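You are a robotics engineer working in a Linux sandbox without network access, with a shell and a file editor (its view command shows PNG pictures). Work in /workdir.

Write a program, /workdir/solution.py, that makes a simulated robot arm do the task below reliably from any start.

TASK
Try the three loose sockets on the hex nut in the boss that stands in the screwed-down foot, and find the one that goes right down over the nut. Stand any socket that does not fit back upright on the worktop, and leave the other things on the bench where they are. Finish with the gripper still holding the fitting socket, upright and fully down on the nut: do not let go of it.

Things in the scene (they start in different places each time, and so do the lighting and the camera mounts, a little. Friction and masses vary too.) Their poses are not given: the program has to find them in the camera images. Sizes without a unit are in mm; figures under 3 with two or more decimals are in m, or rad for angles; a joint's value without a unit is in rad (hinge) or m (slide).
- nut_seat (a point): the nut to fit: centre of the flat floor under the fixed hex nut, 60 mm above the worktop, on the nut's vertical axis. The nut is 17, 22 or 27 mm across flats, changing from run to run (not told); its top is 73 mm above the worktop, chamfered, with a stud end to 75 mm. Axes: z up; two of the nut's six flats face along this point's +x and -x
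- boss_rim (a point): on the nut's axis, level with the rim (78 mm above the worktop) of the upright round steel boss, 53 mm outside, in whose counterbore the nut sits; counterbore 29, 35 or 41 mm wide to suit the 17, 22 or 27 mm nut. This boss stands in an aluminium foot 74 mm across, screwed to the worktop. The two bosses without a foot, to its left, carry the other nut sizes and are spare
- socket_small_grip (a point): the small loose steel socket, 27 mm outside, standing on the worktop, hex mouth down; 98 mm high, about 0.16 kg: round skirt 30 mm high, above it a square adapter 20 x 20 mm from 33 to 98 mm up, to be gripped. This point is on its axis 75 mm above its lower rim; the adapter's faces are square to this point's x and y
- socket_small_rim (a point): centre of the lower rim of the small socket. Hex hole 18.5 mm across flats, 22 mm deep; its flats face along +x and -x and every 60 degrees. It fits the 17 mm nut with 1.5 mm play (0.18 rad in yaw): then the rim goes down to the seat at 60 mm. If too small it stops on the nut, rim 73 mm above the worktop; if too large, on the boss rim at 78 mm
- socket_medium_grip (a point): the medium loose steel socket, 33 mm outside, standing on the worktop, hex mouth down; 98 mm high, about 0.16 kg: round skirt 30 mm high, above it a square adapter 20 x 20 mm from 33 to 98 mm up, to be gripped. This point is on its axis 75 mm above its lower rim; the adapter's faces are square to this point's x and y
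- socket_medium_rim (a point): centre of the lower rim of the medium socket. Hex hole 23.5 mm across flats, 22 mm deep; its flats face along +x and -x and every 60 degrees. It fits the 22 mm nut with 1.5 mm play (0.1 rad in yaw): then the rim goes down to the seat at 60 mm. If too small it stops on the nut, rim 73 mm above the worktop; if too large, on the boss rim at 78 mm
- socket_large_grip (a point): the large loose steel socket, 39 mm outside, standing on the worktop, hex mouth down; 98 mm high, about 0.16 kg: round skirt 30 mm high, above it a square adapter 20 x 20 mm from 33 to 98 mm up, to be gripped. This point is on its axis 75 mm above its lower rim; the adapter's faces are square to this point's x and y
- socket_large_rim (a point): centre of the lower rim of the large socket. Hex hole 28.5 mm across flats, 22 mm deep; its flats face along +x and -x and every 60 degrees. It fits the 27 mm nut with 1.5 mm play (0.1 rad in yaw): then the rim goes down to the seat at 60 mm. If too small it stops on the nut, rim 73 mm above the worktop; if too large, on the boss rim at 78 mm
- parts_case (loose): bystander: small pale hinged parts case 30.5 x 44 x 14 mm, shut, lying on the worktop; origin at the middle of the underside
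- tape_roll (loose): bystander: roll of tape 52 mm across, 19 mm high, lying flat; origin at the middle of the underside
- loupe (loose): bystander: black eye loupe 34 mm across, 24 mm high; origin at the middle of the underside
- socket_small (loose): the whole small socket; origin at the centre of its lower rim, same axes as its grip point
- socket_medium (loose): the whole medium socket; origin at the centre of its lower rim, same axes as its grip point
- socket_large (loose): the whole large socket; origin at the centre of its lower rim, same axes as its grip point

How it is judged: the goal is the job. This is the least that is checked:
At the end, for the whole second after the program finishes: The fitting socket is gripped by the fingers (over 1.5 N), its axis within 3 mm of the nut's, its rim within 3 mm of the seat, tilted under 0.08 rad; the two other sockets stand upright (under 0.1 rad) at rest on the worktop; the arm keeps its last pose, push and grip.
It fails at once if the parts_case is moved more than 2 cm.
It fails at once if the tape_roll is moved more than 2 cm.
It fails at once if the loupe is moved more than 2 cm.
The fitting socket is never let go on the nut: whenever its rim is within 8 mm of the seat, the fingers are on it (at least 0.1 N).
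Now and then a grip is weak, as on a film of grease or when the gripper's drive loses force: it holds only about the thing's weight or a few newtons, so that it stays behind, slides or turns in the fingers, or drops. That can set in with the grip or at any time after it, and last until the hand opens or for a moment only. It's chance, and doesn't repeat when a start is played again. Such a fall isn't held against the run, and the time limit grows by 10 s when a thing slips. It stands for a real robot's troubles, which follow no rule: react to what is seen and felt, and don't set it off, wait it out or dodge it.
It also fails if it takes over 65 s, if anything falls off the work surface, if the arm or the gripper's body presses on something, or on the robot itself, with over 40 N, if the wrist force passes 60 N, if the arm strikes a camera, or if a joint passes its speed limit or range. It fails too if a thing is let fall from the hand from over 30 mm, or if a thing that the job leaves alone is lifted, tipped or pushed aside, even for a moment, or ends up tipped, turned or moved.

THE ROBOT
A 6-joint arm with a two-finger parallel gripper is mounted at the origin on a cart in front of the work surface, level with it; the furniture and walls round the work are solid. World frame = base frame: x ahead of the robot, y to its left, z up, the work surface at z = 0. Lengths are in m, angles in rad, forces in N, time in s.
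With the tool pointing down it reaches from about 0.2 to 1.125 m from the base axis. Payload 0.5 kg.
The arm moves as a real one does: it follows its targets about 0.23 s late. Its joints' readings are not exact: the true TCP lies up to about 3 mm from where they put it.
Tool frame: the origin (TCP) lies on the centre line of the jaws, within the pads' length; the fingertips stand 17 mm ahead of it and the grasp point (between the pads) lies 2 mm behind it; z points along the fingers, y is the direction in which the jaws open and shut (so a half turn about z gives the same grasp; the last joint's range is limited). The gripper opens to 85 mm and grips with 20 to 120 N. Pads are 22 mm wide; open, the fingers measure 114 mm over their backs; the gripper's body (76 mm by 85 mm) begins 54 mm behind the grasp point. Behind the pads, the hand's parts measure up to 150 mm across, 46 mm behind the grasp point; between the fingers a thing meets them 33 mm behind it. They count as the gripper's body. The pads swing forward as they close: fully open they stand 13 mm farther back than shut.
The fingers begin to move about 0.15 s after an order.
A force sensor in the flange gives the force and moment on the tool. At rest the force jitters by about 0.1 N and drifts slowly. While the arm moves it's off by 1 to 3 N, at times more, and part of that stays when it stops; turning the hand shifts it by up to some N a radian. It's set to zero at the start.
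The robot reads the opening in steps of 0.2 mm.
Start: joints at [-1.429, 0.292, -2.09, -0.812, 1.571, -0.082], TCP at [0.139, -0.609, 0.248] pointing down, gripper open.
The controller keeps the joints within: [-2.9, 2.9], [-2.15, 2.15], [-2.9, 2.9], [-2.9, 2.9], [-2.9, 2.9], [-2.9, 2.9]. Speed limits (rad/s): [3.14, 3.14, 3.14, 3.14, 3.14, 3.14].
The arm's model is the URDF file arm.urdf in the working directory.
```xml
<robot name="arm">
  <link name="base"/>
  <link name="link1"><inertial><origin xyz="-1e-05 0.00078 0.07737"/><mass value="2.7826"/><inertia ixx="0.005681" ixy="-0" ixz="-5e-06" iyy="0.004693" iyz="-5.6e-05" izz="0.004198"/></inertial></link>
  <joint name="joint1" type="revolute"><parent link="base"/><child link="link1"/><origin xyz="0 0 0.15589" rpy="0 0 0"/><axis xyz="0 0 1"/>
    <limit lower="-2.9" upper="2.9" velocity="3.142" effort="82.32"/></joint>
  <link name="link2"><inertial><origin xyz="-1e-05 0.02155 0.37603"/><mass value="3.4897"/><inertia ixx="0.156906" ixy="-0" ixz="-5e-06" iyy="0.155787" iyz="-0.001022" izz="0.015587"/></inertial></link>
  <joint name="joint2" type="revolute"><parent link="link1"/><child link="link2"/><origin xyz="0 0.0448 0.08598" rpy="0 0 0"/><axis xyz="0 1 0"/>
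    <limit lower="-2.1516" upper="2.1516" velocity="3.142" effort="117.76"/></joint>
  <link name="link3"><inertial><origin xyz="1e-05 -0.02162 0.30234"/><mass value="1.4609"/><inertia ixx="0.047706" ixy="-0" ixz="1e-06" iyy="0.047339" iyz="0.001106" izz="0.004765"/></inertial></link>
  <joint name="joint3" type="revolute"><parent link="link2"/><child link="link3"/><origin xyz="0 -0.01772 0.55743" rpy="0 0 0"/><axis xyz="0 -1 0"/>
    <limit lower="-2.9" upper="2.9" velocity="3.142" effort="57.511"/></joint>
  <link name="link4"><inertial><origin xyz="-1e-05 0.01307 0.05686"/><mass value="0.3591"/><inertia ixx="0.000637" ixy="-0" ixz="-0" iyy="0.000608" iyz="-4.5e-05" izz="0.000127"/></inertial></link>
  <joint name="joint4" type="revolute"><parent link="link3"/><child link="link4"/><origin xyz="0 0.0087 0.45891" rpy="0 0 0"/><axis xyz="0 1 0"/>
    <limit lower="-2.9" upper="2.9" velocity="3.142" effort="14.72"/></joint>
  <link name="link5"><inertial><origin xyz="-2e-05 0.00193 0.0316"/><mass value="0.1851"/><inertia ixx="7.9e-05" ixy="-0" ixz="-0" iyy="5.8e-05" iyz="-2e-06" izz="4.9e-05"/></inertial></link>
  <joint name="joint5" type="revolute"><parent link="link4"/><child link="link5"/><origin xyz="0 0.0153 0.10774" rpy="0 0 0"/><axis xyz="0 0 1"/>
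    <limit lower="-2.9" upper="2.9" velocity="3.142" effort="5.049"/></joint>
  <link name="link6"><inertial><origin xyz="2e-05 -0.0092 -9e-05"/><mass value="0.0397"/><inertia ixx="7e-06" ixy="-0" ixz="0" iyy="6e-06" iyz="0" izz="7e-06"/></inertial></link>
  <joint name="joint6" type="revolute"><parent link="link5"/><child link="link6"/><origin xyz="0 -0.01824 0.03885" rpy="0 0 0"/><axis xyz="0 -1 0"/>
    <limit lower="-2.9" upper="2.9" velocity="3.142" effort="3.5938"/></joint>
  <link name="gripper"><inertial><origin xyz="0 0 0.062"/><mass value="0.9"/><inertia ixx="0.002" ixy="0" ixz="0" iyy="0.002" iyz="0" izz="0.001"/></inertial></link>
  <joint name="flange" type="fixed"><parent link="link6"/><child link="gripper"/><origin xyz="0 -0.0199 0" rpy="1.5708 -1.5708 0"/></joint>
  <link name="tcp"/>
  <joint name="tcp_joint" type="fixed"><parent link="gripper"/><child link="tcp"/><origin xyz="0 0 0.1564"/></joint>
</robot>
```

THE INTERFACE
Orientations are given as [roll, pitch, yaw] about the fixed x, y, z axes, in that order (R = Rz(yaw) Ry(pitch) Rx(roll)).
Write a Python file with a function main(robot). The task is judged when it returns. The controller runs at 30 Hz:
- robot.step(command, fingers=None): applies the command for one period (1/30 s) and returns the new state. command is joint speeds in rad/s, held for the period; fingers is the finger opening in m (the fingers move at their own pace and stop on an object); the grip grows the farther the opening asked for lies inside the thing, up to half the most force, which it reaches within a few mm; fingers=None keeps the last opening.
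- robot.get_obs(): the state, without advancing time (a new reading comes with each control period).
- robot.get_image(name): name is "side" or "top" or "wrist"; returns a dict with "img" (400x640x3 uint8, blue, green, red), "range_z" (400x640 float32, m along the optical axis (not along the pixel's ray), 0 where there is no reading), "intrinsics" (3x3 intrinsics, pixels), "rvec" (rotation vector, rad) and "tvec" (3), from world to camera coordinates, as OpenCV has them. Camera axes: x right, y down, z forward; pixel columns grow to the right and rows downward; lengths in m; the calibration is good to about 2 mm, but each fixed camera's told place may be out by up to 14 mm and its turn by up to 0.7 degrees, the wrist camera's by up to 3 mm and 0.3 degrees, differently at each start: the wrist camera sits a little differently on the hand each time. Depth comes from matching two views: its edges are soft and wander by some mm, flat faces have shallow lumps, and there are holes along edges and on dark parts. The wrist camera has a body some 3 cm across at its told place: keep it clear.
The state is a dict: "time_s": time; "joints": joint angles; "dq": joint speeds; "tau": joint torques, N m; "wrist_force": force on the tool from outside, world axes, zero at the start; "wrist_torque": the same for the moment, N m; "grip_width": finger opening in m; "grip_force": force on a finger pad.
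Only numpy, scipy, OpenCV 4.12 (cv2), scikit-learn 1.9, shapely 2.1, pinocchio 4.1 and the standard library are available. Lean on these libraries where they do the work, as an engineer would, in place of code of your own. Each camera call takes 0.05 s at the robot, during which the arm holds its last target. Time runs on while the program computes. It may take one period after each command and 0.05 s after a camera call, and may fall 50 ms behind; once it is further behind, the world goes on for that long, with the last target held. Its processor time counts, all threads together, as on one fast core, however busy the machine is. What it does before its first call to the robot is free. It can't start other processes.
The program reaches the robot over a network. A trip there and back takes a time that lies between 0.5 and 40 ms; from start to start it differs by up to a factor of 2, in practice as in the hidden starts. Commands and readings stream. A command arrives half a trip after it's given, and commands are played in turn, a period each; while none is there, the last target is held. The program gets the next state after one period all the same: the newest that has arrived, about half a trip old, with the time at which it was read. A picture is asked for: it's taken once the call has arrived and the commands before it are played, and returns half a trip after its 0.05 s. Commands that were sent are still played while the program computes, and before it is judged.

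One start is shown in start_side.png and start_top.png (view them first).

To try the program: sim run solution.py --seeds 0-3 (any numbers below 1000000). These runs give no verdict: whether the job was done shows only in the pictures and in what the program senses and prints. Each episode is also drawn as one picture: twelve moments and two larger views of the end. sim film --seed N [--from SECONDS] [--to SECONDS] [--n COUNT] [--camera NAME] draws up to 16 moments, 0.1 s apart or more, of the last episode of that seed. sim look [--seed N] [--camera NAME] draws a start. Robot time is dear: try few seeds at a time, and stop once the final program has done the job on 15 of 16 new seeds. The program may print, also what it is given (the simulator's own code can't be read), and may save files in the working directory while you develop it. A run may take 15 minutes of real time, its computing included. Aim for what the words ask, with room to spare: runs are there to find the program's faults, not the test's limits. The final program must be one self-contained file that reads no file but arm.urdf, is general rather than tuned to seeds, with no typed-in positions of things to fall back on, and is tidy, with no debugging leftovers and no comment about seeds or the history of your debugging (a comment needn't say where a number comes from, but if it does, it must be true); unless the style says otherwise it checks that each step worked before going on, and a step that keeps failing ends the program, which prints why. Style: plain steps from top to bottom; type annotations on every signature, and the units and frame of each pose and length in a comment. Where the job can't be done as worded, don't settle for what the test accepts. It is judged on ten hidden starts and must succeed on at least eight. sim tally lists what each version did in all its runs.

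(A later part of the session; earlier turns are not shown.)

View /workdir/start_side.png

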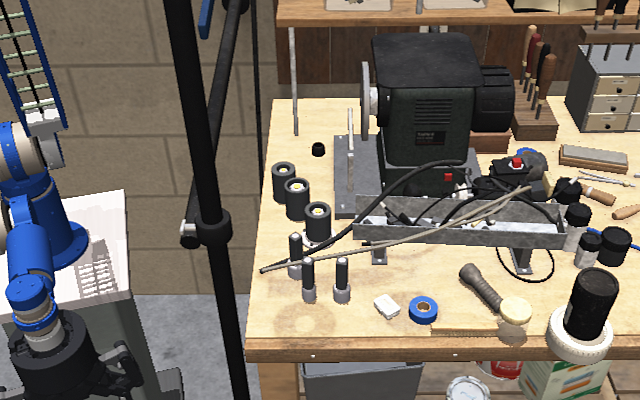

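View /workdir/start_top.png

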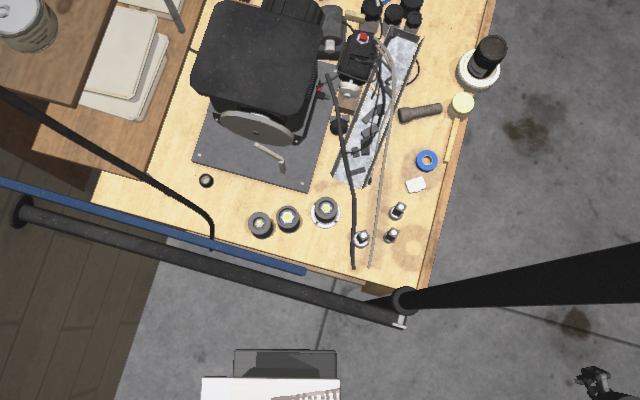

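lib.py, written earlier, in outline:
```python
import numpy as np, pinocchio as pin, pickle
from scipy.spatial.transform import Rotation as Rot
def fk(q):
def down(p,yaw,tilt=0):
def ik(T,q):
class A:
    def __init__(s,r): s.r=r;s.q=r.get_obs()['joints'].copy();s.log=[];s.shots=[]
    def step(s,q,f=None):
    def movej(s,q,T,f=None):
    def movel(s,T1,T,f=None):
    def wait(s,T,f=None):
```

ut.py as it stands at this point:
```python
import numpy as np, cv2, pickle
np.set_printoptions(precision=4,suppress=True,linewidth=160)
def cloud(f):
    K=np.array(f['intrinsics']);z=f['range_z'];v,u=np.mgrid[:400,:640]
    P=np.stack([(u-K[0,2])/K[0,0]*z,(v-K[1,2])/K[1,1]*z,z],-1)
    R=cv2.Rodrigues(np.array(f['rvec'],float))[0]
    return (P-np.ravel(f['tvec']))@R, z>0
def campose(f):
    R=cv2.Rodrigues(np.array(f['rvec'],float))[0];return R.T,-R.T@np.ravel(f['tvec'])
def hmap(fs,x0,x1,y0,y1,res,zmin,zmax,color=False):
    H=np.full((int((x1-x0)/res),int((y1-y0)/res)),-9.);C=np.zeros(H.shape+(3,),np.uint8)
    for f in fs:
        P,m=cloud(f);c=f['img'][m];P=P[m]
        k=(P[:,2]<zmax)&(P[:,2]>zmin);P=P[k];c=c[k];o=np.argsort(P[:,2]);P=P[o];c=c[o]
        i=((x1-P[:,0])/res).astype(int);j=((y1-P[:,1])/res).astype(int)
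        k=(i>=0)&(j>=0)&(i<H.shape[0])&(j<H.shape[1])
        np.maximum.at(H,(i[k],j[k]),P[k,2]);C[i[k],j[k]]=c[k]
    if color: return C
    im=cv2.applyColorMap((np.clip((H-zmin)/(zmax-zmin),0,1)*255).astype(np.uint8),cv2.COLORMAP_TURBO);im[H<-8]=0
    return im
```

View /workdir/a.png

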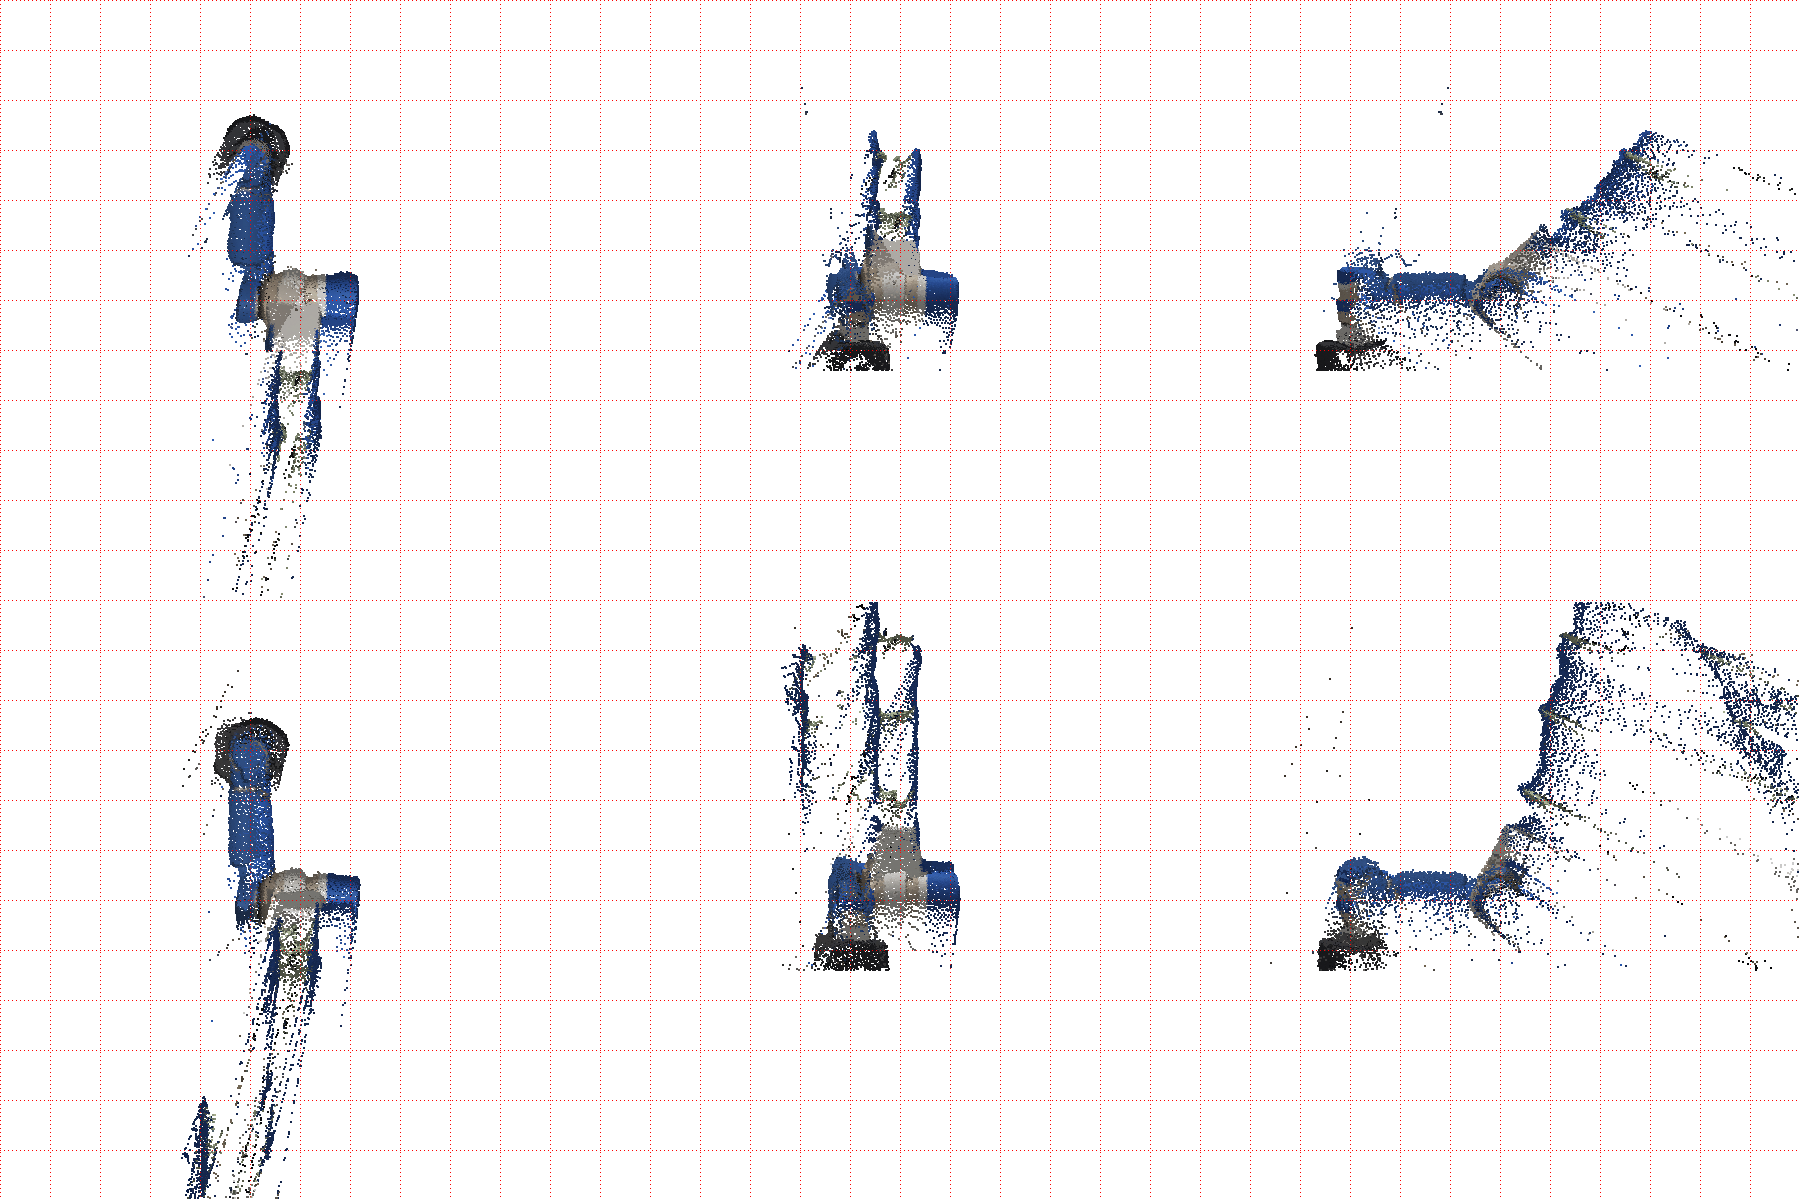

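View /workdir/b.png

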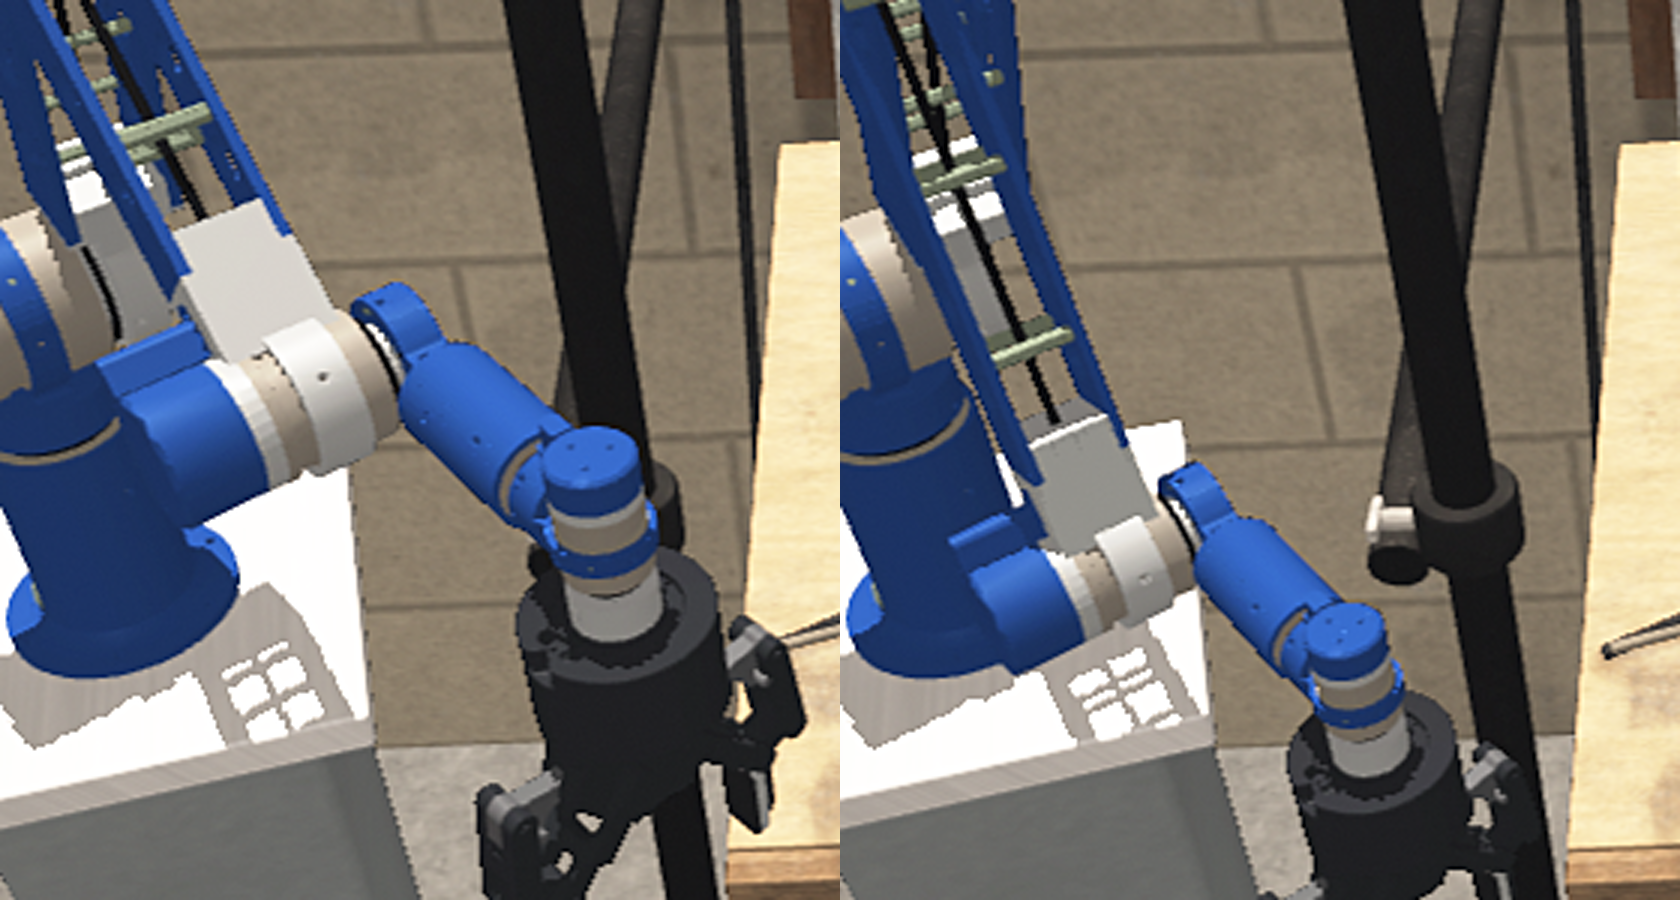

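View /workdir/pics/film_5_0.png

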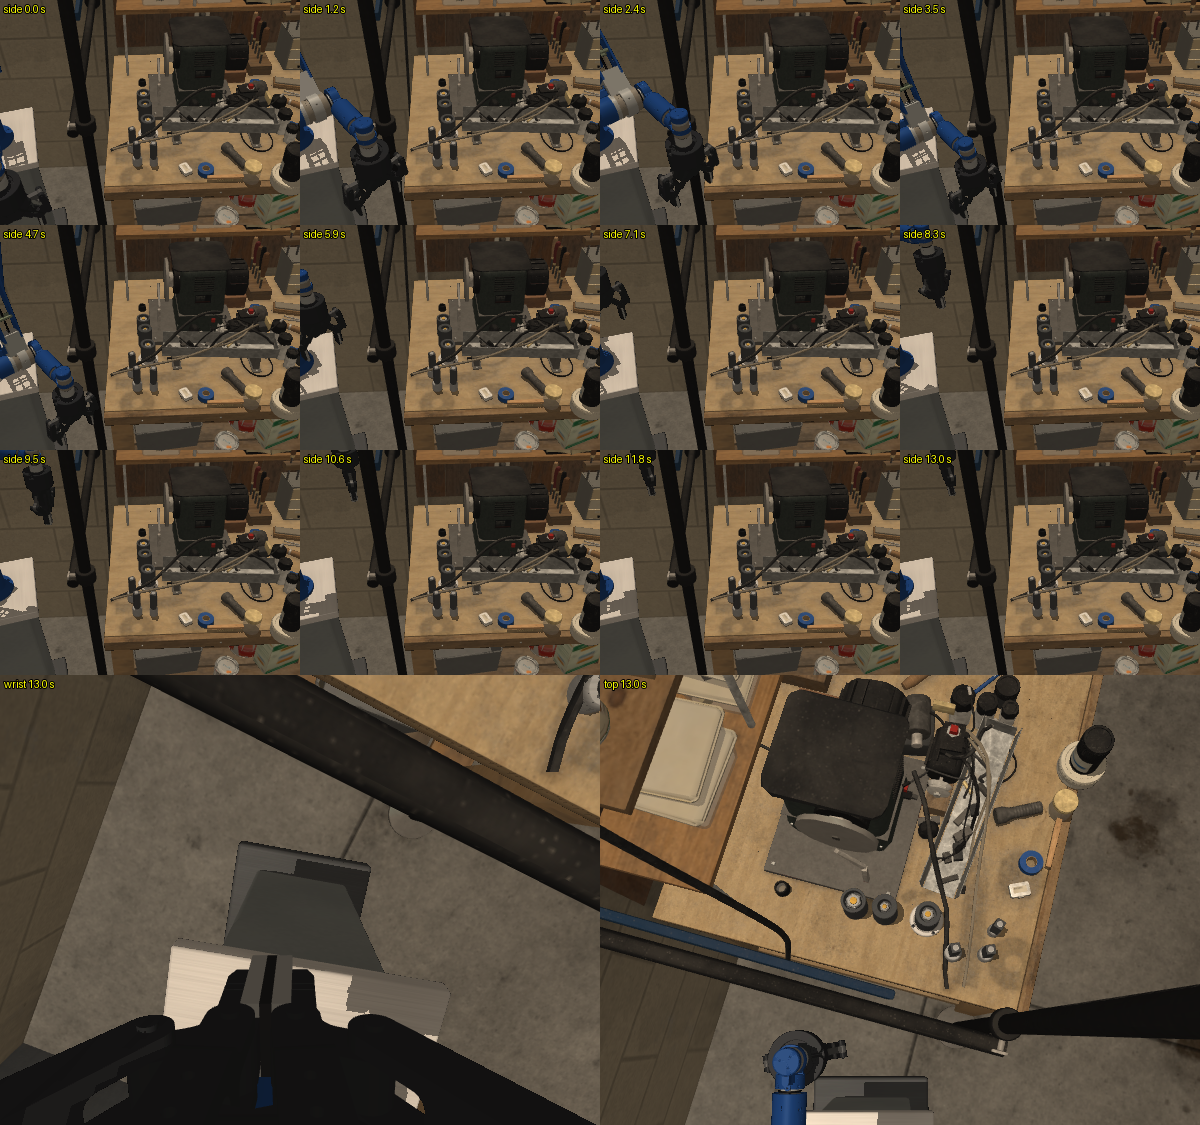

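```bash
cd /workdir; cat > scan.py <<'E'
def main(robot):
    a=A(robot);a.shot()
    def pose(q1,r,z,yaw,tilt=0): return down([r*np.cos(q1)-.051*np.sin(q1),r*np.sin(q1)+.051*np.cos(q1),z],yaw,tilt)
    a.movej(ik(pose(-1.1,.27,.33,-1.1),a.q),1.6,.03)
    a.movej(ik(pose(-.7,.27,.33,-.7),a.q),1.);a.wait(.5);a.shot()
    a.movej(ik(pose(-.435,.25,.56,-.435),a.q),1.5);a.wait(.5);a.shot()
    a.movel(pose(-.435,.33,.58,-.435),1);a.wait(.5);a.shot()
    a.movel(pose(-.435,.27,.55,-.435),1);
    a.movel(pose(-.435,.27,.30,-.435,-.5),1.6);a.wait(.5);a.shot()
    pickle.dump((a.shots,a.log),open('d/scan2.pkl','wb'))
E
python3 -c "
from lib import *
print(down([0,0,0],0,-.5))"
cat lib.py scan.py > t.py; sim run t.py --seeds 1; python3 -c "
from ut import *
S,L=pickle.load(open('d/scan2.pkl','rb'))
cv2.imwrite('a.png',np.vstack([np.hstack([D[n]['img'] for n in ('side','top','wrist')]) for D in S[1:]]))
"
```

View /workdir/a.png

```text
[[ 8.77582562e-01 -5.87126951e-17  4.79425539e-01  0.00000000e+00]
 [ 6.16297582e-33 -1.00000000e+00 -1.22464680e-16  0.00000000e+00]
 [ 4.79425539e-01  1.07472868e-16 -8.77582562e-01  0.00000000e+00]
 [ 0.00000000e+00  0.00000000e+00  0.00000000e+00  1.00000000e+00]]
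seed 1: ran (11.82 s, 0.05 s of it while the program computed)
  peaks (forces smoothed over 0.04 s; joint_speed as a share of its limit): {'wrist_N': 0.92, 'joint_speed': 0.49}
seed 1 drawn, picture: /workdir/pics/film_6_1.png
1 run
```

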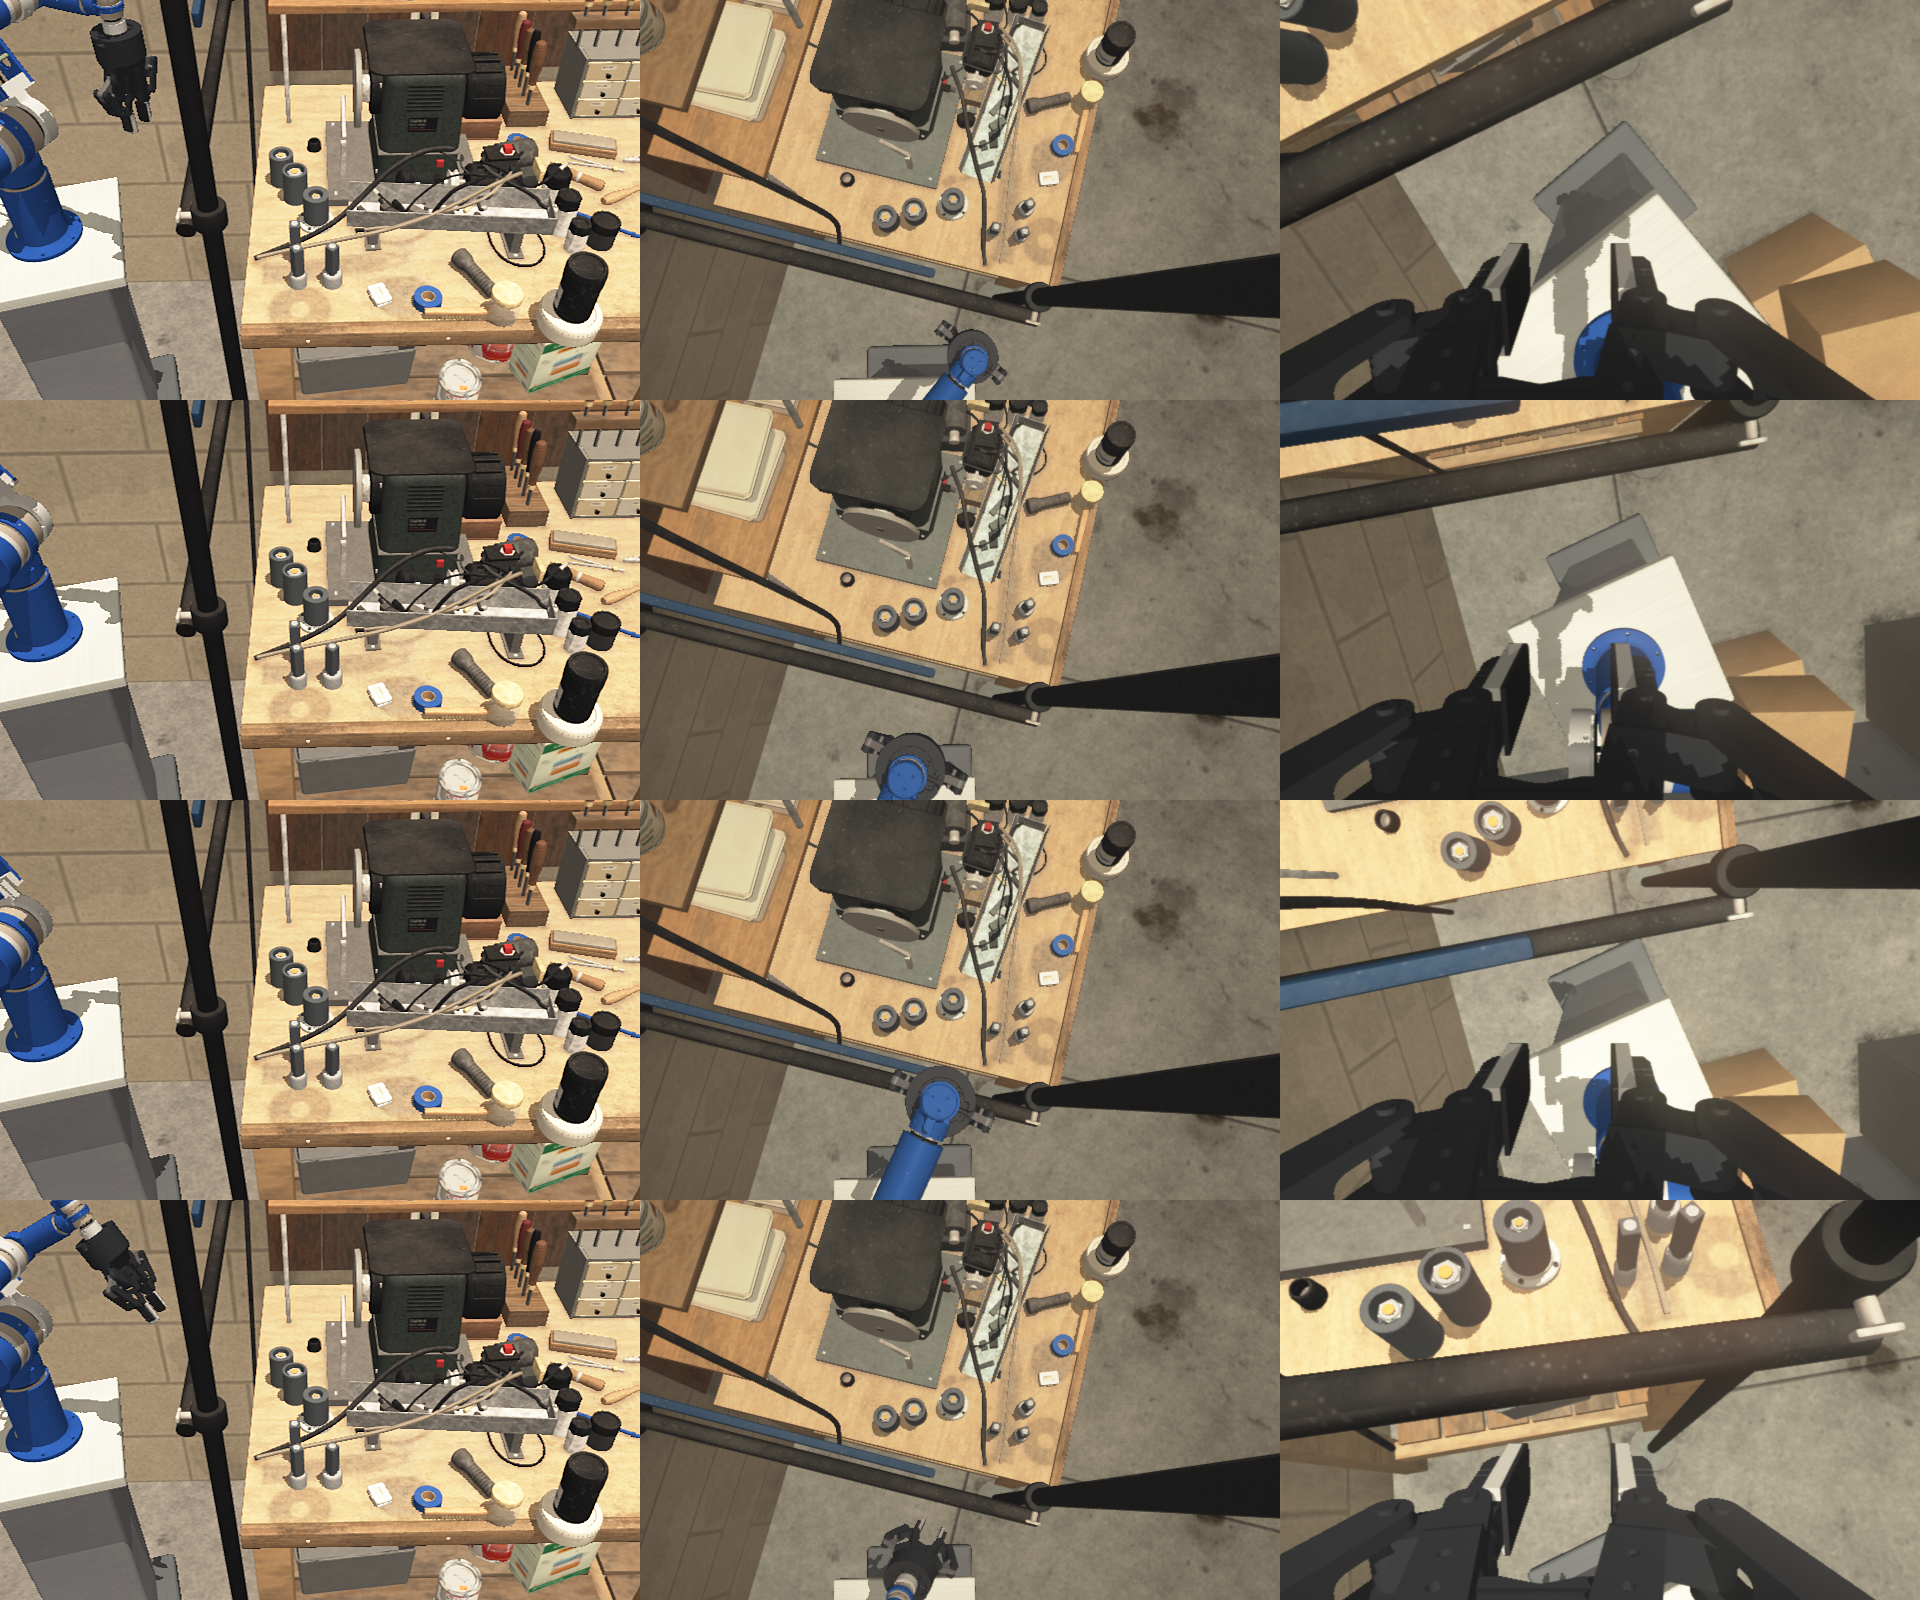

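```bash
cd /workdir; python3 -c "
from ut import *
from lib import *
S,L=pickle.load(open('d/scan2.pkl','rb'))
a=np.radians(-14.5);R=np.array([[np.cos(a),np.sin(a),0],[-np.sin(a),np.cos(a),0],[0,0,1]])
A=np.full((900,900,3),255,np.uint8);B=A.copy()
for D in S[1:]:
    P,m=cloud(D['wrist']);z=D['wrist']['range_z']
    g=cv2.dilate(z,np.ones((3,3)))-cv2.erode(z,np.ones((3,3)));m&=g<.008;m[240:]=0
    c=D['wrist']['img'][m];P=P[m]
    k=(P[:,2]>.05)&(P[:,0]>.2)&(P[:,0]<.65)&(P[:,1]<.1)&(P[:,1]>-.35)&(P[:,2]<.55);P=P[k];c=c[k]
    col=cv2.applyColorMap((P[:,2]/.55*255).astype(np.uint8)[:,None],cv2.COLORMAP_TURBO)[:,0]
    A[((.65-P[:,0])/.0005).astype(int),((.1-P[:,1])/.0005).astype(int)]=col
    k=(P[:,2]>.1)
    B[((.55-P[k,2])/.0005).astype(int),((.1-P[k,1])/.0005).astype(int)]=c[k]
for I in (A,B):
  for t in range(0,900,100): I[t,::4]=(0,0,255);I[::4,t]=(0,0,255)
cv2.imwrite('a.png',np.hstack([A,B]))
P,m=cloud(S[4]['wrist'])
for u,v in ((239,21),(349,24),(408,9),(165,72),(108,108)): print(P[v,u])
cv2.imwrite('b.png',cv2.resize(S[4]['wrist']['img'],None,fx=2,fy=2,interpolation=2))
# lag
t=np.array([o['time_s'] for q,o in L]);Q=np.array([q for q,o in L]);J=np.array([o['joints'] for q,o in L])
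for i in range(0,110,3): print(round(t[i],3),Q[i],J[i]-Q[i],L[i][1]['wrist_force'],L[i][1]['grip_width'])
for D in S: print(D['obs']['joints']-D['cmd'],D['obs']['wrist_force'],D['obs']['wrist_torque'])
"
```

View /workdir/a.png

```text
[ 0.5429 -0.1133  0.0728]
[ 0.4779 -0.2062  0.0949]
[ 0.4686 -0.2657  0.0951]
[ 0.5215 -0.0241  0.0704]
[0.5058 0.0387 0.0738]
0.192 [-1.4288  0.2926 -2.0917 -0.811   1.5708 -0.0818] [-0.      0.0001  0.0012 -0.     -0.      0.    ] [-0.0576  0.2585 -0.2166] 0.085376
0.292 [-1.4271  0.2884 -2.094  -0.8091  1.5708 -0.0814] [-0.0016  0.0043  0.0036 -0.0019  0.     -0.0004] [-0.1898  0.0973 -0.1993] 0.085376
0.392 [-1.4207  0.2718 -2.1031 -0.8017  1.5708 -0.0798] [-0.0081  0.0208  0.0126 -0.0094 -0.     -0.002 ] [-0.1903 -0.024  -0.6543] 0.07544
0.492 [-1.4076  0.238  -2.1216 -0.7864  1.5708 -0.0765] [-0.0206  0.0487  0.0311 -0.023  -0.     -0.0053] [-0.2056  0.0659 -0.2733] 0.061456
0.592 [-1.3872  0.1853 -2.1504 -0.7627  1.5708 -0.0715] [-0.0349  0.0839  0.0527 -0.0383 -0.     -0.0086] [-0.3    -0.4913 -0.4817] 0.046552
0.692 [-1.3599  0.1147 -2.189  -0.7309  1.5708 -0.0647] [-0.0494  0.122   0.0718 -0.0549 -0.     -0.0121] [-0.2978 -0.2343 -2.0934] 0.03128
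0.792 [-1.3269  0.0296 -2.2355 -0.6926  1.5708 -0.0565] [-0.0634  0.1586  0.0914 -0.0714 -0.     -0.0156] [-0.15   -0.4026 -0.4145] 0.029992
0.892 [-1.2901 -0.0654 -2.2874 -0.6499  1.5708 -0.0474] [-0.0749  0.1886  0.1081 -0.085  -0.     -0.0185] [ 0.2251 -0.9264 -0.0179] 0.029992
0.992 [-1.2517 -0.1644 -2.3416 -0.6053  1.5708 -0.0379] [-0.0826  0.2084  0.1192 -0.0941 -0.     -0.0204] [ 0.9179 -0.5271  0.2848] 0.029992
1.092 [-1.2142 -0.2614 -2.3946 -0.5616  1.5708 -0.0285] [-0.0856  0.2159  0.1238 -0.0979  0.     -0.0212] [-1.0879  1.0981  0.4129] 0.029992
1.192 [-1.1797 -0.3504 -2.4433 -0.5215  1.5708 -0.02  ] [-0.0835  0.2103  0.1209 -0.0958 -0.     -0.0208] [ 0.1393  0.5463 -0.6014] 0.029992
1.292 [-1.1503 -0.4262 -2.4848 -0.4874  1.5708 -0.0127] [-0.0766  0.1919  0.1112 -0.088   0.     -0.0192] [0.757  0.787  2.3949] 0.029992
1.392 [-1.1275 -0.4851 -2.517  -0.4609  1.5708 -0.007 ] [-0.0655  0.1628  0.0954 -0.0754  0.     -0.0165] [2.3623 2.0092 0.0229] 0.029992
1.492 [-1.112  -0.5252 -2.5389 -0.4428  1.5708 -0.0032] [-0.0514  0.1261  0.0754 -0.0593  0.     -0.0131] [0.8016 2.1425 0.6479] 0.029992
1.592 [-1.1035 -0.5472 -2.5509 -0.4329  1.5708 -0.0011] [-0.0361  0.0862  0.0536 -0.0417  0.     -0.0094] [ 0.08    3.5478 -1.1434] 0.029992
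1.692 [-1.1005 -0.5547 -2.5551 -0.4295  1.5708 -0.0004] [-0.0218  0.0491  0.0332 -0.0253  0.     -0.0059] [ 0.7658  1.4864 -0.1147] 0.029992
1.792 [-1.1002 -0.5553 -2.5554 -0.4293  1.5708 -0.0003] [-0.0112  0.0218  0.0182 -0.013  -0.     -0.0032] [-0.2709  2.559   0.3556] 0.029992
1.892 [-1.0926 -0.5553 -2.5554 -0.4293  1.5708 -0.0003] [-0.0128  0.0083  0.0096 -0.0063 -0.     -0.0016] [1.0758 1.1816 0.7197] 0.029992
1.992 [-1.0656 -0.5553 -2.5554 -0.4293  1.5708 -0.0003] [-0.0349  0.0032  0.0054 -0.0031  0.     -0.0008] [0.9013 1.3991 0.3695] 0.029992
2.092 [-1.0163 -0.5553 -2.5554 -0.4293  1.5708 -0.0003] [-0.0722  0.0015  0.0035 -0.0017 -0.     -0.0004] [ 1.1396  1.0398 -0.6848] 0.029992
2.192 [-0.9497 -0.5553 -2.5554 -0.4293  1.5708 -0.0003] [-0.1119  0.0008  0.0025 -0.0011 -0.0001 -0.0002] [ 1.8479  2.2379 -0.789 ] 0.029992
2.292 [-0.8754 -0.5553 -2.5554 -0.4293  1.5708 -0.0003] [-0.1423  0.0005  0.0022 -0.0008  0.     -0.0002] [2.3393 2.0606 0.7742] 0.029992
2.392 [-0.8049 -0.5553 -2.5554 -0.4293  1.5708 -0.0003] [-0.1541  0.0003  0.0021 -0.0008 -0.     -0.0001] [2.2696 2.1398 1.0328] 0.029992
2.492 [-0.749  -0.5553 -2.5554 -0.4293  1.5708 -0.0003] [-0.1438  0.0002  0.002  -0.0007  0.     -0.0001] [ 2.1804  3.0538 -0.2064] 0.029992
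2.592 [-0.7145 -0.5553 -2.5554 -0.4293  1.5708 -0.0003] [-0.1136  0.0002  0.002  -0.0007  0.     -0.0001] [ 2.1784  4.0025 -0.232 ] 0.029992
2.692 [-0.7014 -0.5553 -2.5554 -0.4293  1.5708 -0.0003] [-0.0727  0.0001  0.0019 -0.0007  0.0001 -0.0001] [2.3757 2.659  0.6988] 0.029992
2.792 [-0.7003 -0.5553 -2.5554 -0.4293  1.5708 -0.0003] [-0.0363  0.0001  0.0019 -0.0007  0.0001 -0.0001] [2.023  3.7035 0.7234] 0.029992
2.892 [-0.7003 -0.5553 -2.5554 -0.4293  1.5708 -0.0003] [-0.0157 -0.      0.0018 -0.0006  0.     -0.0001] [1.6652 3.3813 0.2681] 0.029992
2.992 [-0.7003 -0.5553 -2.5554 -0.4293  1.5708 -0.0003] [-0.0065 -0.0002  0.0015 -0.0006  0.     -0.0001] [ 1.616   2.9382 -0.0813] 0.029992
3.092 [-0.7003 -0.5553 -2.5554 -0.4293  1.5708 -0.0003] [-0.0029 -0.0005  0.0014 -0.0006  0.     -0.0001] [ 1.896   3.5066 -0.086 ] 0.029992
3.192 [-0.7003 -0.5553 -2.5554 -0.4293  1.5708 -0.0003] [-0.0017 -0.0006  0.0014 -0.0005  0.     -0.0001] [ 2.2361  3.1601 -0.195 ] 0.029992
3.442 [-0.7003 -0.5553 -2.5553 -0.4292  1.5708 -0.0003] [-0.0006 -0.0008  0.0012 -0.0006 -0.     -0.0001] [1.9156 3.277  0.1755] 0.029992
3.542 [-0.6987 -0.556  -2.5524 -0.4256  1.5708 -0.0003] [-0.002  -0.0001 -0.0017 -0.0041  0.     -0.0001] [ 1.9629  3.3941 -0.3109] 0.029992
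3.642 [-0.6925 -0.5589 -2.5413 -0.4116  1.5708 -0.0003] [-0.0076  0.0025 -0.0128 -0.0169 -0.      0.0003] [ 2.656   3.1977 -0.5126] 0.029992
3.742 [-0.68   -0.5645 -2.5188 -0.3834  1.5708 -0.0003] [-0.0175  0.0072 -0.0352 -0.0391  0.      0.0002] [ 2.5363  3.5617 -0.8136] 0.029992
3.842 [-0.6609 -0.5733 -2.4842 -0.3401  1.5708 -0.0003] [-0.0302  0.0131 -0.0603 -0.0672 -0.      0.0003] [ 1.6533  3.6141 -1.1576] 0.029992
3.942 [-0.6357 -0.5848 -2.4386 -0.283   1.5708 -0.0003] [-0.0437  0.0192 -0.0819 -0.0978  0.      0.0002] [ 1.1402  2.698  -2.6121] 0.029992
[-0.     -0.      0.0009  0.     -0.     -0.    ] [-0.275   0.5497  0.3064] [-0.0042  0.0122 -0.0036]
[-0.0007 -0.0008  0.0013 -0.0006 -0.     -0.0001] [2.1548 3.1497 0.2854] [ 0.0037 -0.0113  0.0604]
[-0.0002 -0.0006  0.0009 -0.0006  0.      0.0003] [2.675  5.0727 0.5126] [ 0.0221 -0.0092  0.0802]
[-0.     -0.0012  0.0011 -0.0005  0.      0.0002] [2.5993 5.2218 0.0993] [ 0.0232 -0.0048  0.0989]
[ 0.0002 -0.0018  0.0015  0.0001 -0.0002 -0.    ] [0.3752 5.864  2.2303] [0.1005 0.2634 0.0845]
```

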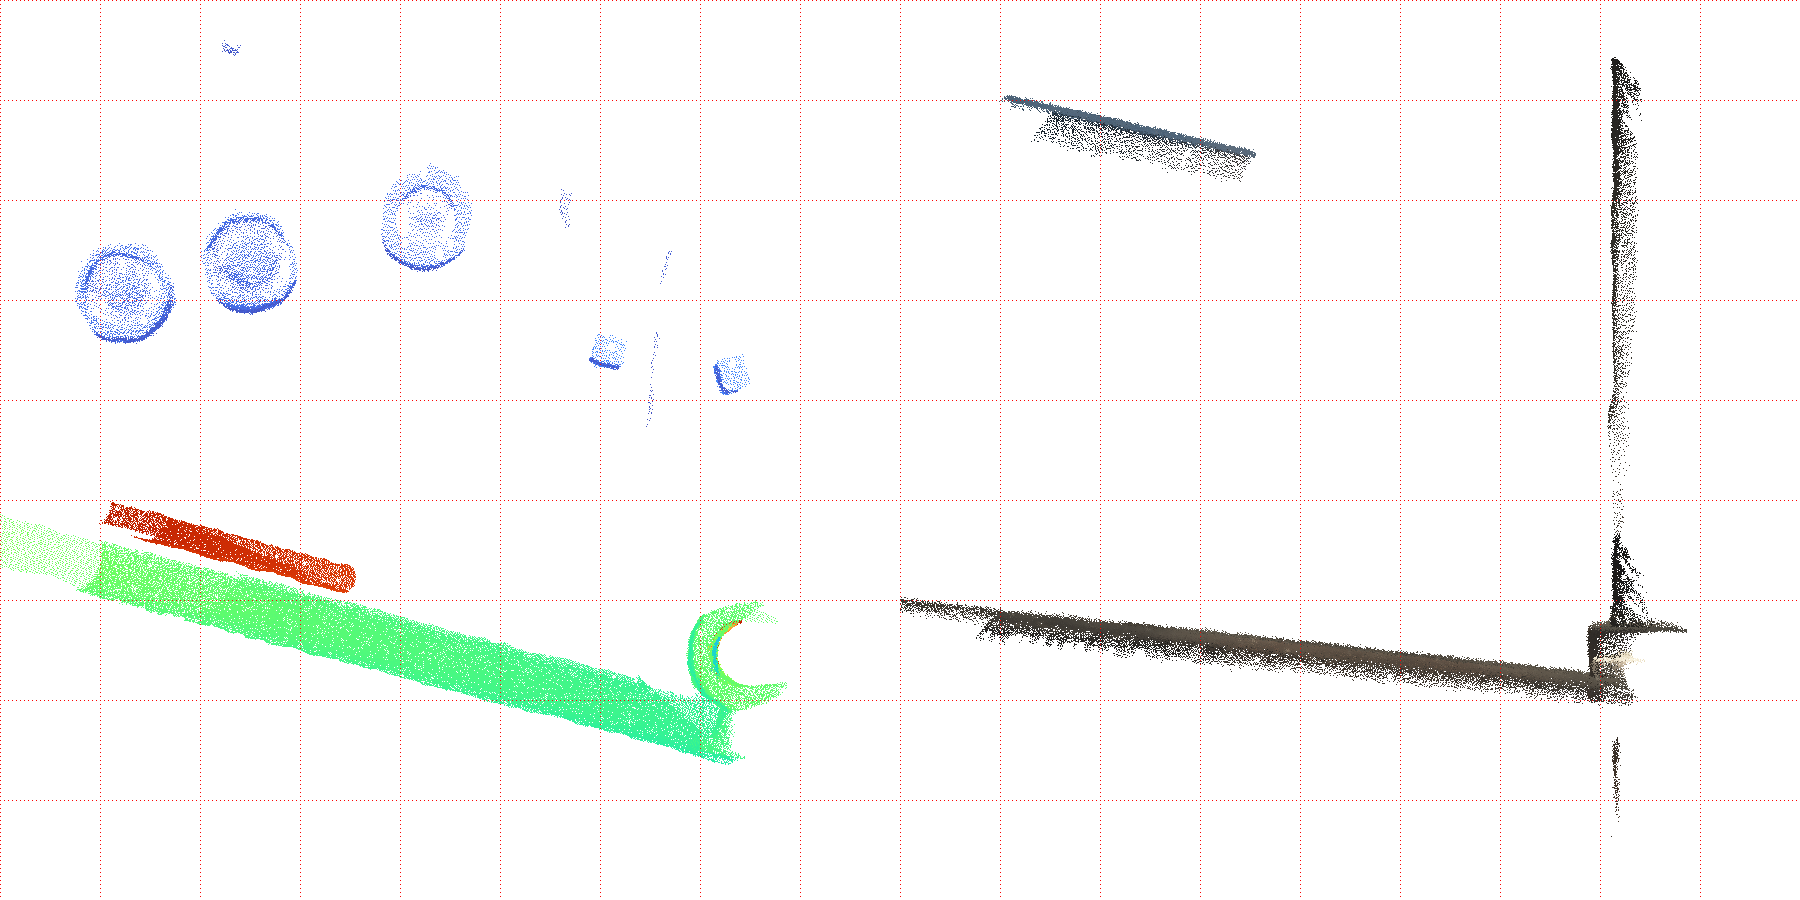

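```bash
cd /workdir; cat > clr.py <<'E'
from lib import *
PARTS=[(2,(-.045,-.02,0),(.045,.06,.6)),(3,(-.05,-.11,-.05),(.05,.02,.05)),(3,(-.03,-.049,0),(.03,.003,.459)),
(3,(-.029,-.089,.415),(.029,.01,.488)),(4,(-.023,-.008,-.023),(.023,.039,.17)),(6,(-.02,-.02,-.02),(.02,.04,.02)),
(7,(-.04,-.043,-.157),(.04,.043,-.056)),(7,(-.02,-.075,-.1),(.02,.075,-.048)),(7,(.047,-.007,-.142),(.082,.028,-.107))]
def rod(a,b,r):
    n=int(np.linalg.norm(np.subtract(a,b))/.012)+2;return np.c_[np.linspace(a,b,n),np.full(n,r)]
OB=[rod((.3225,-.274,0),(.3225,-.274,1),.017),rod((.3225,-.274,.2),(.3225,-.274,.222),.03),rod((.281,-.265,.197),(.378,.1,.236),.015),rod((.362,-.072,.466),(.393,.045,.493),.011),
 rod((.66,-.04,.1),(.66,-.04,.29),.015),rod((.66,-.04,.29),(.84,-.09,.29),.015),rod((.66,-.04,.29),(.69,.1,.29),.015)]
NAME=np.concatenate([[i]*len(o) for i,o in enumerate(OB)]);OB=np.vstack(OB)
def clear(q,who=False):
    T=fk(q);best=(9,)
    for i,(j,lo,hi) in enumerate(PARTS):
        X=T if j==7 else DD.oMi[j].homogeneous
        p=(OB[:,:3]-X[:3,3])@X[:3,:3];lo=np.add(lo,.012);hi=np.subtract(hi,.012)
        d=np.linalg.norm(p-np.clip(p,lo,hi),axis=1)-OB[:,3]-.012
        best=min(best,(d.min(),i,NAME[d.argmin()]))
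    return best if who else best[0]
QS=np.array([-.45,.45,-2.3,-1.15,1.57,0])
if __name__=='__main__':
  for name,p,zs in (('A',(.475,-.2),(0.085,.14,.195)),('B',(.46,-.27),(0.085,.14,.195)),('C',(.52,-.295),(0.085,.14,.195)),('N1',(.541,-.113),(.145,.195)),('N2',(.52,-.145),(.145,.195)),('N3',(.55,-.145),(.145,.195))):
    print(name,' '*2,''.join(f'{y:7d}' for y in range(-120,135,15)))
    for th in (0,15,20,25,30,35):
        r=[min(clear(ik(down([*p,z],np.radians(y),np.radians(th)),QS),True) for z in zs) for y in range(-120,135,15)]
        print(f'{th:4d} ',''.join(f'{c[0]*1e3:4.0f}/{c[1]}{c[2]}' for c in r))
E
python3 clr.py
```

```text
A       -120   -105    -90    -75    -60    -45    -30    -15      0     15     30     45     60     75     90    105    120
   0    15/30  15/30  15/30  15/30  15/30  15/30  15/30  15/30  15/30  15/30  15/30  15/30  15/30  15/30  15/30  15/30  15/30
  15     6/30  -8/30 -20/30 -20/30 -12/30  -3/30   7/30  16/30  26/30  34/30  37/43  36/23  22/32   8/32  -1/32  -8/32 -14/32
  20     8/30 -11/30 -29/30 -28/30 -18/30  -6/30   7/30  19/30  31/30  40/23  32/23  26/23  22/32   2/32 -10/32 -22/32 -25/42
  25     8/30 -16/30 -29/30 -29/30 -23/30  -7/30   9/30  24/30  37/30  33/23  24/23  16/23  13/23  -4/32 -21/32 -27/32 -27/42
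  30     7/30 -22/30 -29/30 -29/30 -19/30   2/30  20/30  35/30  44/23  28/23  16/23   7/23   2/23 -11/32 -27/32 -27/42 -27/42
  35    -0/41 -28/30 -29/30 -24/30  -1/30  18/30  36/30  51/30  45/23  26/23  10/23  -1/23  -8/23 -16/32 -27/32 -25/22 -19/42
B       -120   -105    -90    -75    -60    -45    -30    -15      0     15     30     45     60     75     90    105    120
   0   -15/30 -15/30 -15/30 -15/30 -15/30 -15/30 -15/30 -15/30 -15/30 -15/30 -15/30 -15/30 -15/30 -15/30 -15/30 -15/30 -15/30
  15   -16/30 -28/30 -29/20 -29/20 -29/30 -29/30 -29/30 -29/30 -24/30 -17/30 -11/30  -8/30  -5/30  -1/31  -1/32  -8/32 -12/42
  20   -19/30 -29/30 -29/20 -29/20 -29/30 -27/30 -24/30 -25/30 -18/30  -9/30  -1/30   4/30   7/30   2/32 -12/32 -22/42 -27/32
  25   -20/40 -29/30 -29/20 -29/20 -29/20 -15/20  -4/30  -6/30  -6/30  -0/30   9/30  15/30  14/31  -6/32 -25/32 -27/32 -27/42
  30   -29/40 -24/40 -29/30 -29/20 -29/20 -16/20   1/20  15/30  12/30  12/30  18/30  24/31  16/32 -15/32 -27/32 -27/32 -29/10
  35   -29/40 -29/40 -18/30 -29/20 -29/20 -18/20   1/20  20/20  32/30  28/30  29/30  32/31  16/32 -23/32 -27/32 -27/22 -23/10
C       -120   -105    -90    -75    -60    -45    -30    -15      0     15     30     45     60     75     90    105    120
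   0   -29/30 -29/30 -29/30 -29/30 -29/30 -29/30 -29/30 -29/30 -29/30 -29/30 -29/30 -29/30 -29/30 -29/30 -29/30 -29/30 -29/30
  15   -29/20 -28/20 -24/20 -17/20 -10/20  -2/20   7/20  15/20  17/30  13/30   8/30   3/30   0/30  -6/31 -16/31 -23/31 -32/31
  20   -29/20 -29/20 -29/20 -24/20 -14/20  -3/20   8/20  19/20  29/20  30/30  23/30  16/30  12/30   0/31  -8/31 -16/31 -26/31
  25   -29/20 -29/20 -29/20 -29/20 -18/20  -5/20   8/20  22/20  34/20  36/10  36/10  29/30  23/31   9/31   2/31  -7/31 -20/32
  30   -23/30 -29/20 -29/20 -29/20 -21/20  -6/20   9/20  24/20  29/10  31/10  33/10  33/10  28/10  19/31   7/10  -8/32 -25/32
  35   -17/30 -20/20 -29/20 -29/20 -25/20  -8/20  10/20  19/10  20/10  25/10  31/10  33/10  30/10  23/10  10/32 -11/32 -27/32
N1       -120   -105    -90    -75    -60    -45    -30    -15      0     15     30     45     60     75     90    105    120
   0    -3/23  -3/23  -3/23  -3/23  -3/23  -3/23  -3/23  -3/23  -3/23  -3/23  -3/23  -3/23  -3/23  -3/23  -3/23  -3/23  -3/23
  15    30/23  30/23  28/23  24/23  18/23  11/23   4/23  -3/23 -11/23 -20/23 -23/23 -23/23 -23/23 -23/23 -19/23  -8/23   1/23
  20    40/30  40/30  37/23  32/23  25/23  19/23  13/23   7/23  -0/23  -7/23 -18/23 -23/23 -23/23 -23/23 -16/23  -3/23   4/23
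  25    28/30  29/30  34/30  40/23  34/23  29/23  25/23  20/23  14/23   5/23  -8/23 -23/23 -23/23 -23/23 -12/23  -2/23   5/23
  30    17/30  18/30  24/30  37/30  44/23  41/23  35/74  32/74  21/64  11/64 -10/84 -17/23 -23/23 -23/23 -10/23  -1/23  -4/32
  35     7/30   7/30  15/30  35/30  55/23  46/74  34/74  28/74  17/64   3/64 -15/84 -10/23 -23/23 -23/23 -10/23  -2/23 -21/32
N2       -120   -105    -90    -75    -60    -45    -30    -15      0     15     30     45     60     75     90    105    120
   0    21/23  21/23  21/23  21/23  21/23  21/23  21/23  21/23  21/23  21/23  21/23  21/23  21/23  21/23  21/23  21/23  21/23
  15    24/30  24/30  27/30  32/30  39/30  34/23  26/23  18/23  10/23   3/23  -4/23  -8/23 -12/23 -12/23  -3/23   8/23  16/23
  20    12/30  12/30  16/30  23/30  33/30  39/23  31/23  21/23  10/23  -2/23 -11/23 -18/23 -22/23 -19/23  -3/23   9/23  16/23
  25     3/30   0/30   6/30  15/30  30/30  47/23  38/23  28/23  16/23   2/23 -15/23 -23/23 -23/23 -19/23  -0/23   9/23  11/32
  30    -4/30 -11/30  -4/30   9/30  31/30  55/30  48/23  38/23  26/23  11/23  -6/23 -23/23 -23/23 -20/23  -1/23   8/23  -4/32
  35    -6/30 -21/30 -12/30   7/30  38/30  66/30  59/23  49/23  36/23  22/23   4/23 -18/23 -23/23 -19/23  -2/23  -4/32 -22/32
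N3       -120   -105    -90    -75    -60    -45    -30    -15      0     15     30     45     60     75     90    105    120
   0    15/23  15/23  15/23  15/23  15/23  15/23  15/23  15/23  15/23  15/23  15/23  15/23  15/23  15/23  15/23  15/23  15/23
  15    33/30  33/30  36/30  40/23  35/23  30/23  25/23  18/23  10/23   1/23  -8/23 -14/23 -17/23 -18/23 -17/23 -13/23  -4/23
  20    21/30  22/30  26/30  35/30  44/23  40/23  34/23  27/23  18/23   7/23  -5/23 -19/23 -23/23 -23/23 -23/23 -13/23  -5/23
  25     9/30  11/30  16/30  31/30  52/30  50/23  45/23  38/23  29/23  17/23   4/23 -12/23 -23/23 -23/23 -23/23 -11/23  -5/23
  30    -2/30   0/30   8/30  31/30  57/30  62/23  56/74  46/74  40/23  29/23  13/23  -6/23 -23/23 -23/23 -22/23 -12/23  -7/23
  35   -13/30 -10/30   3/30  34/30  64/20  65/74  56/74  44/74  41/74  23/64  12/44  -6/84 -23/23 -23/23 -21/23 -14/23 -21/32
```

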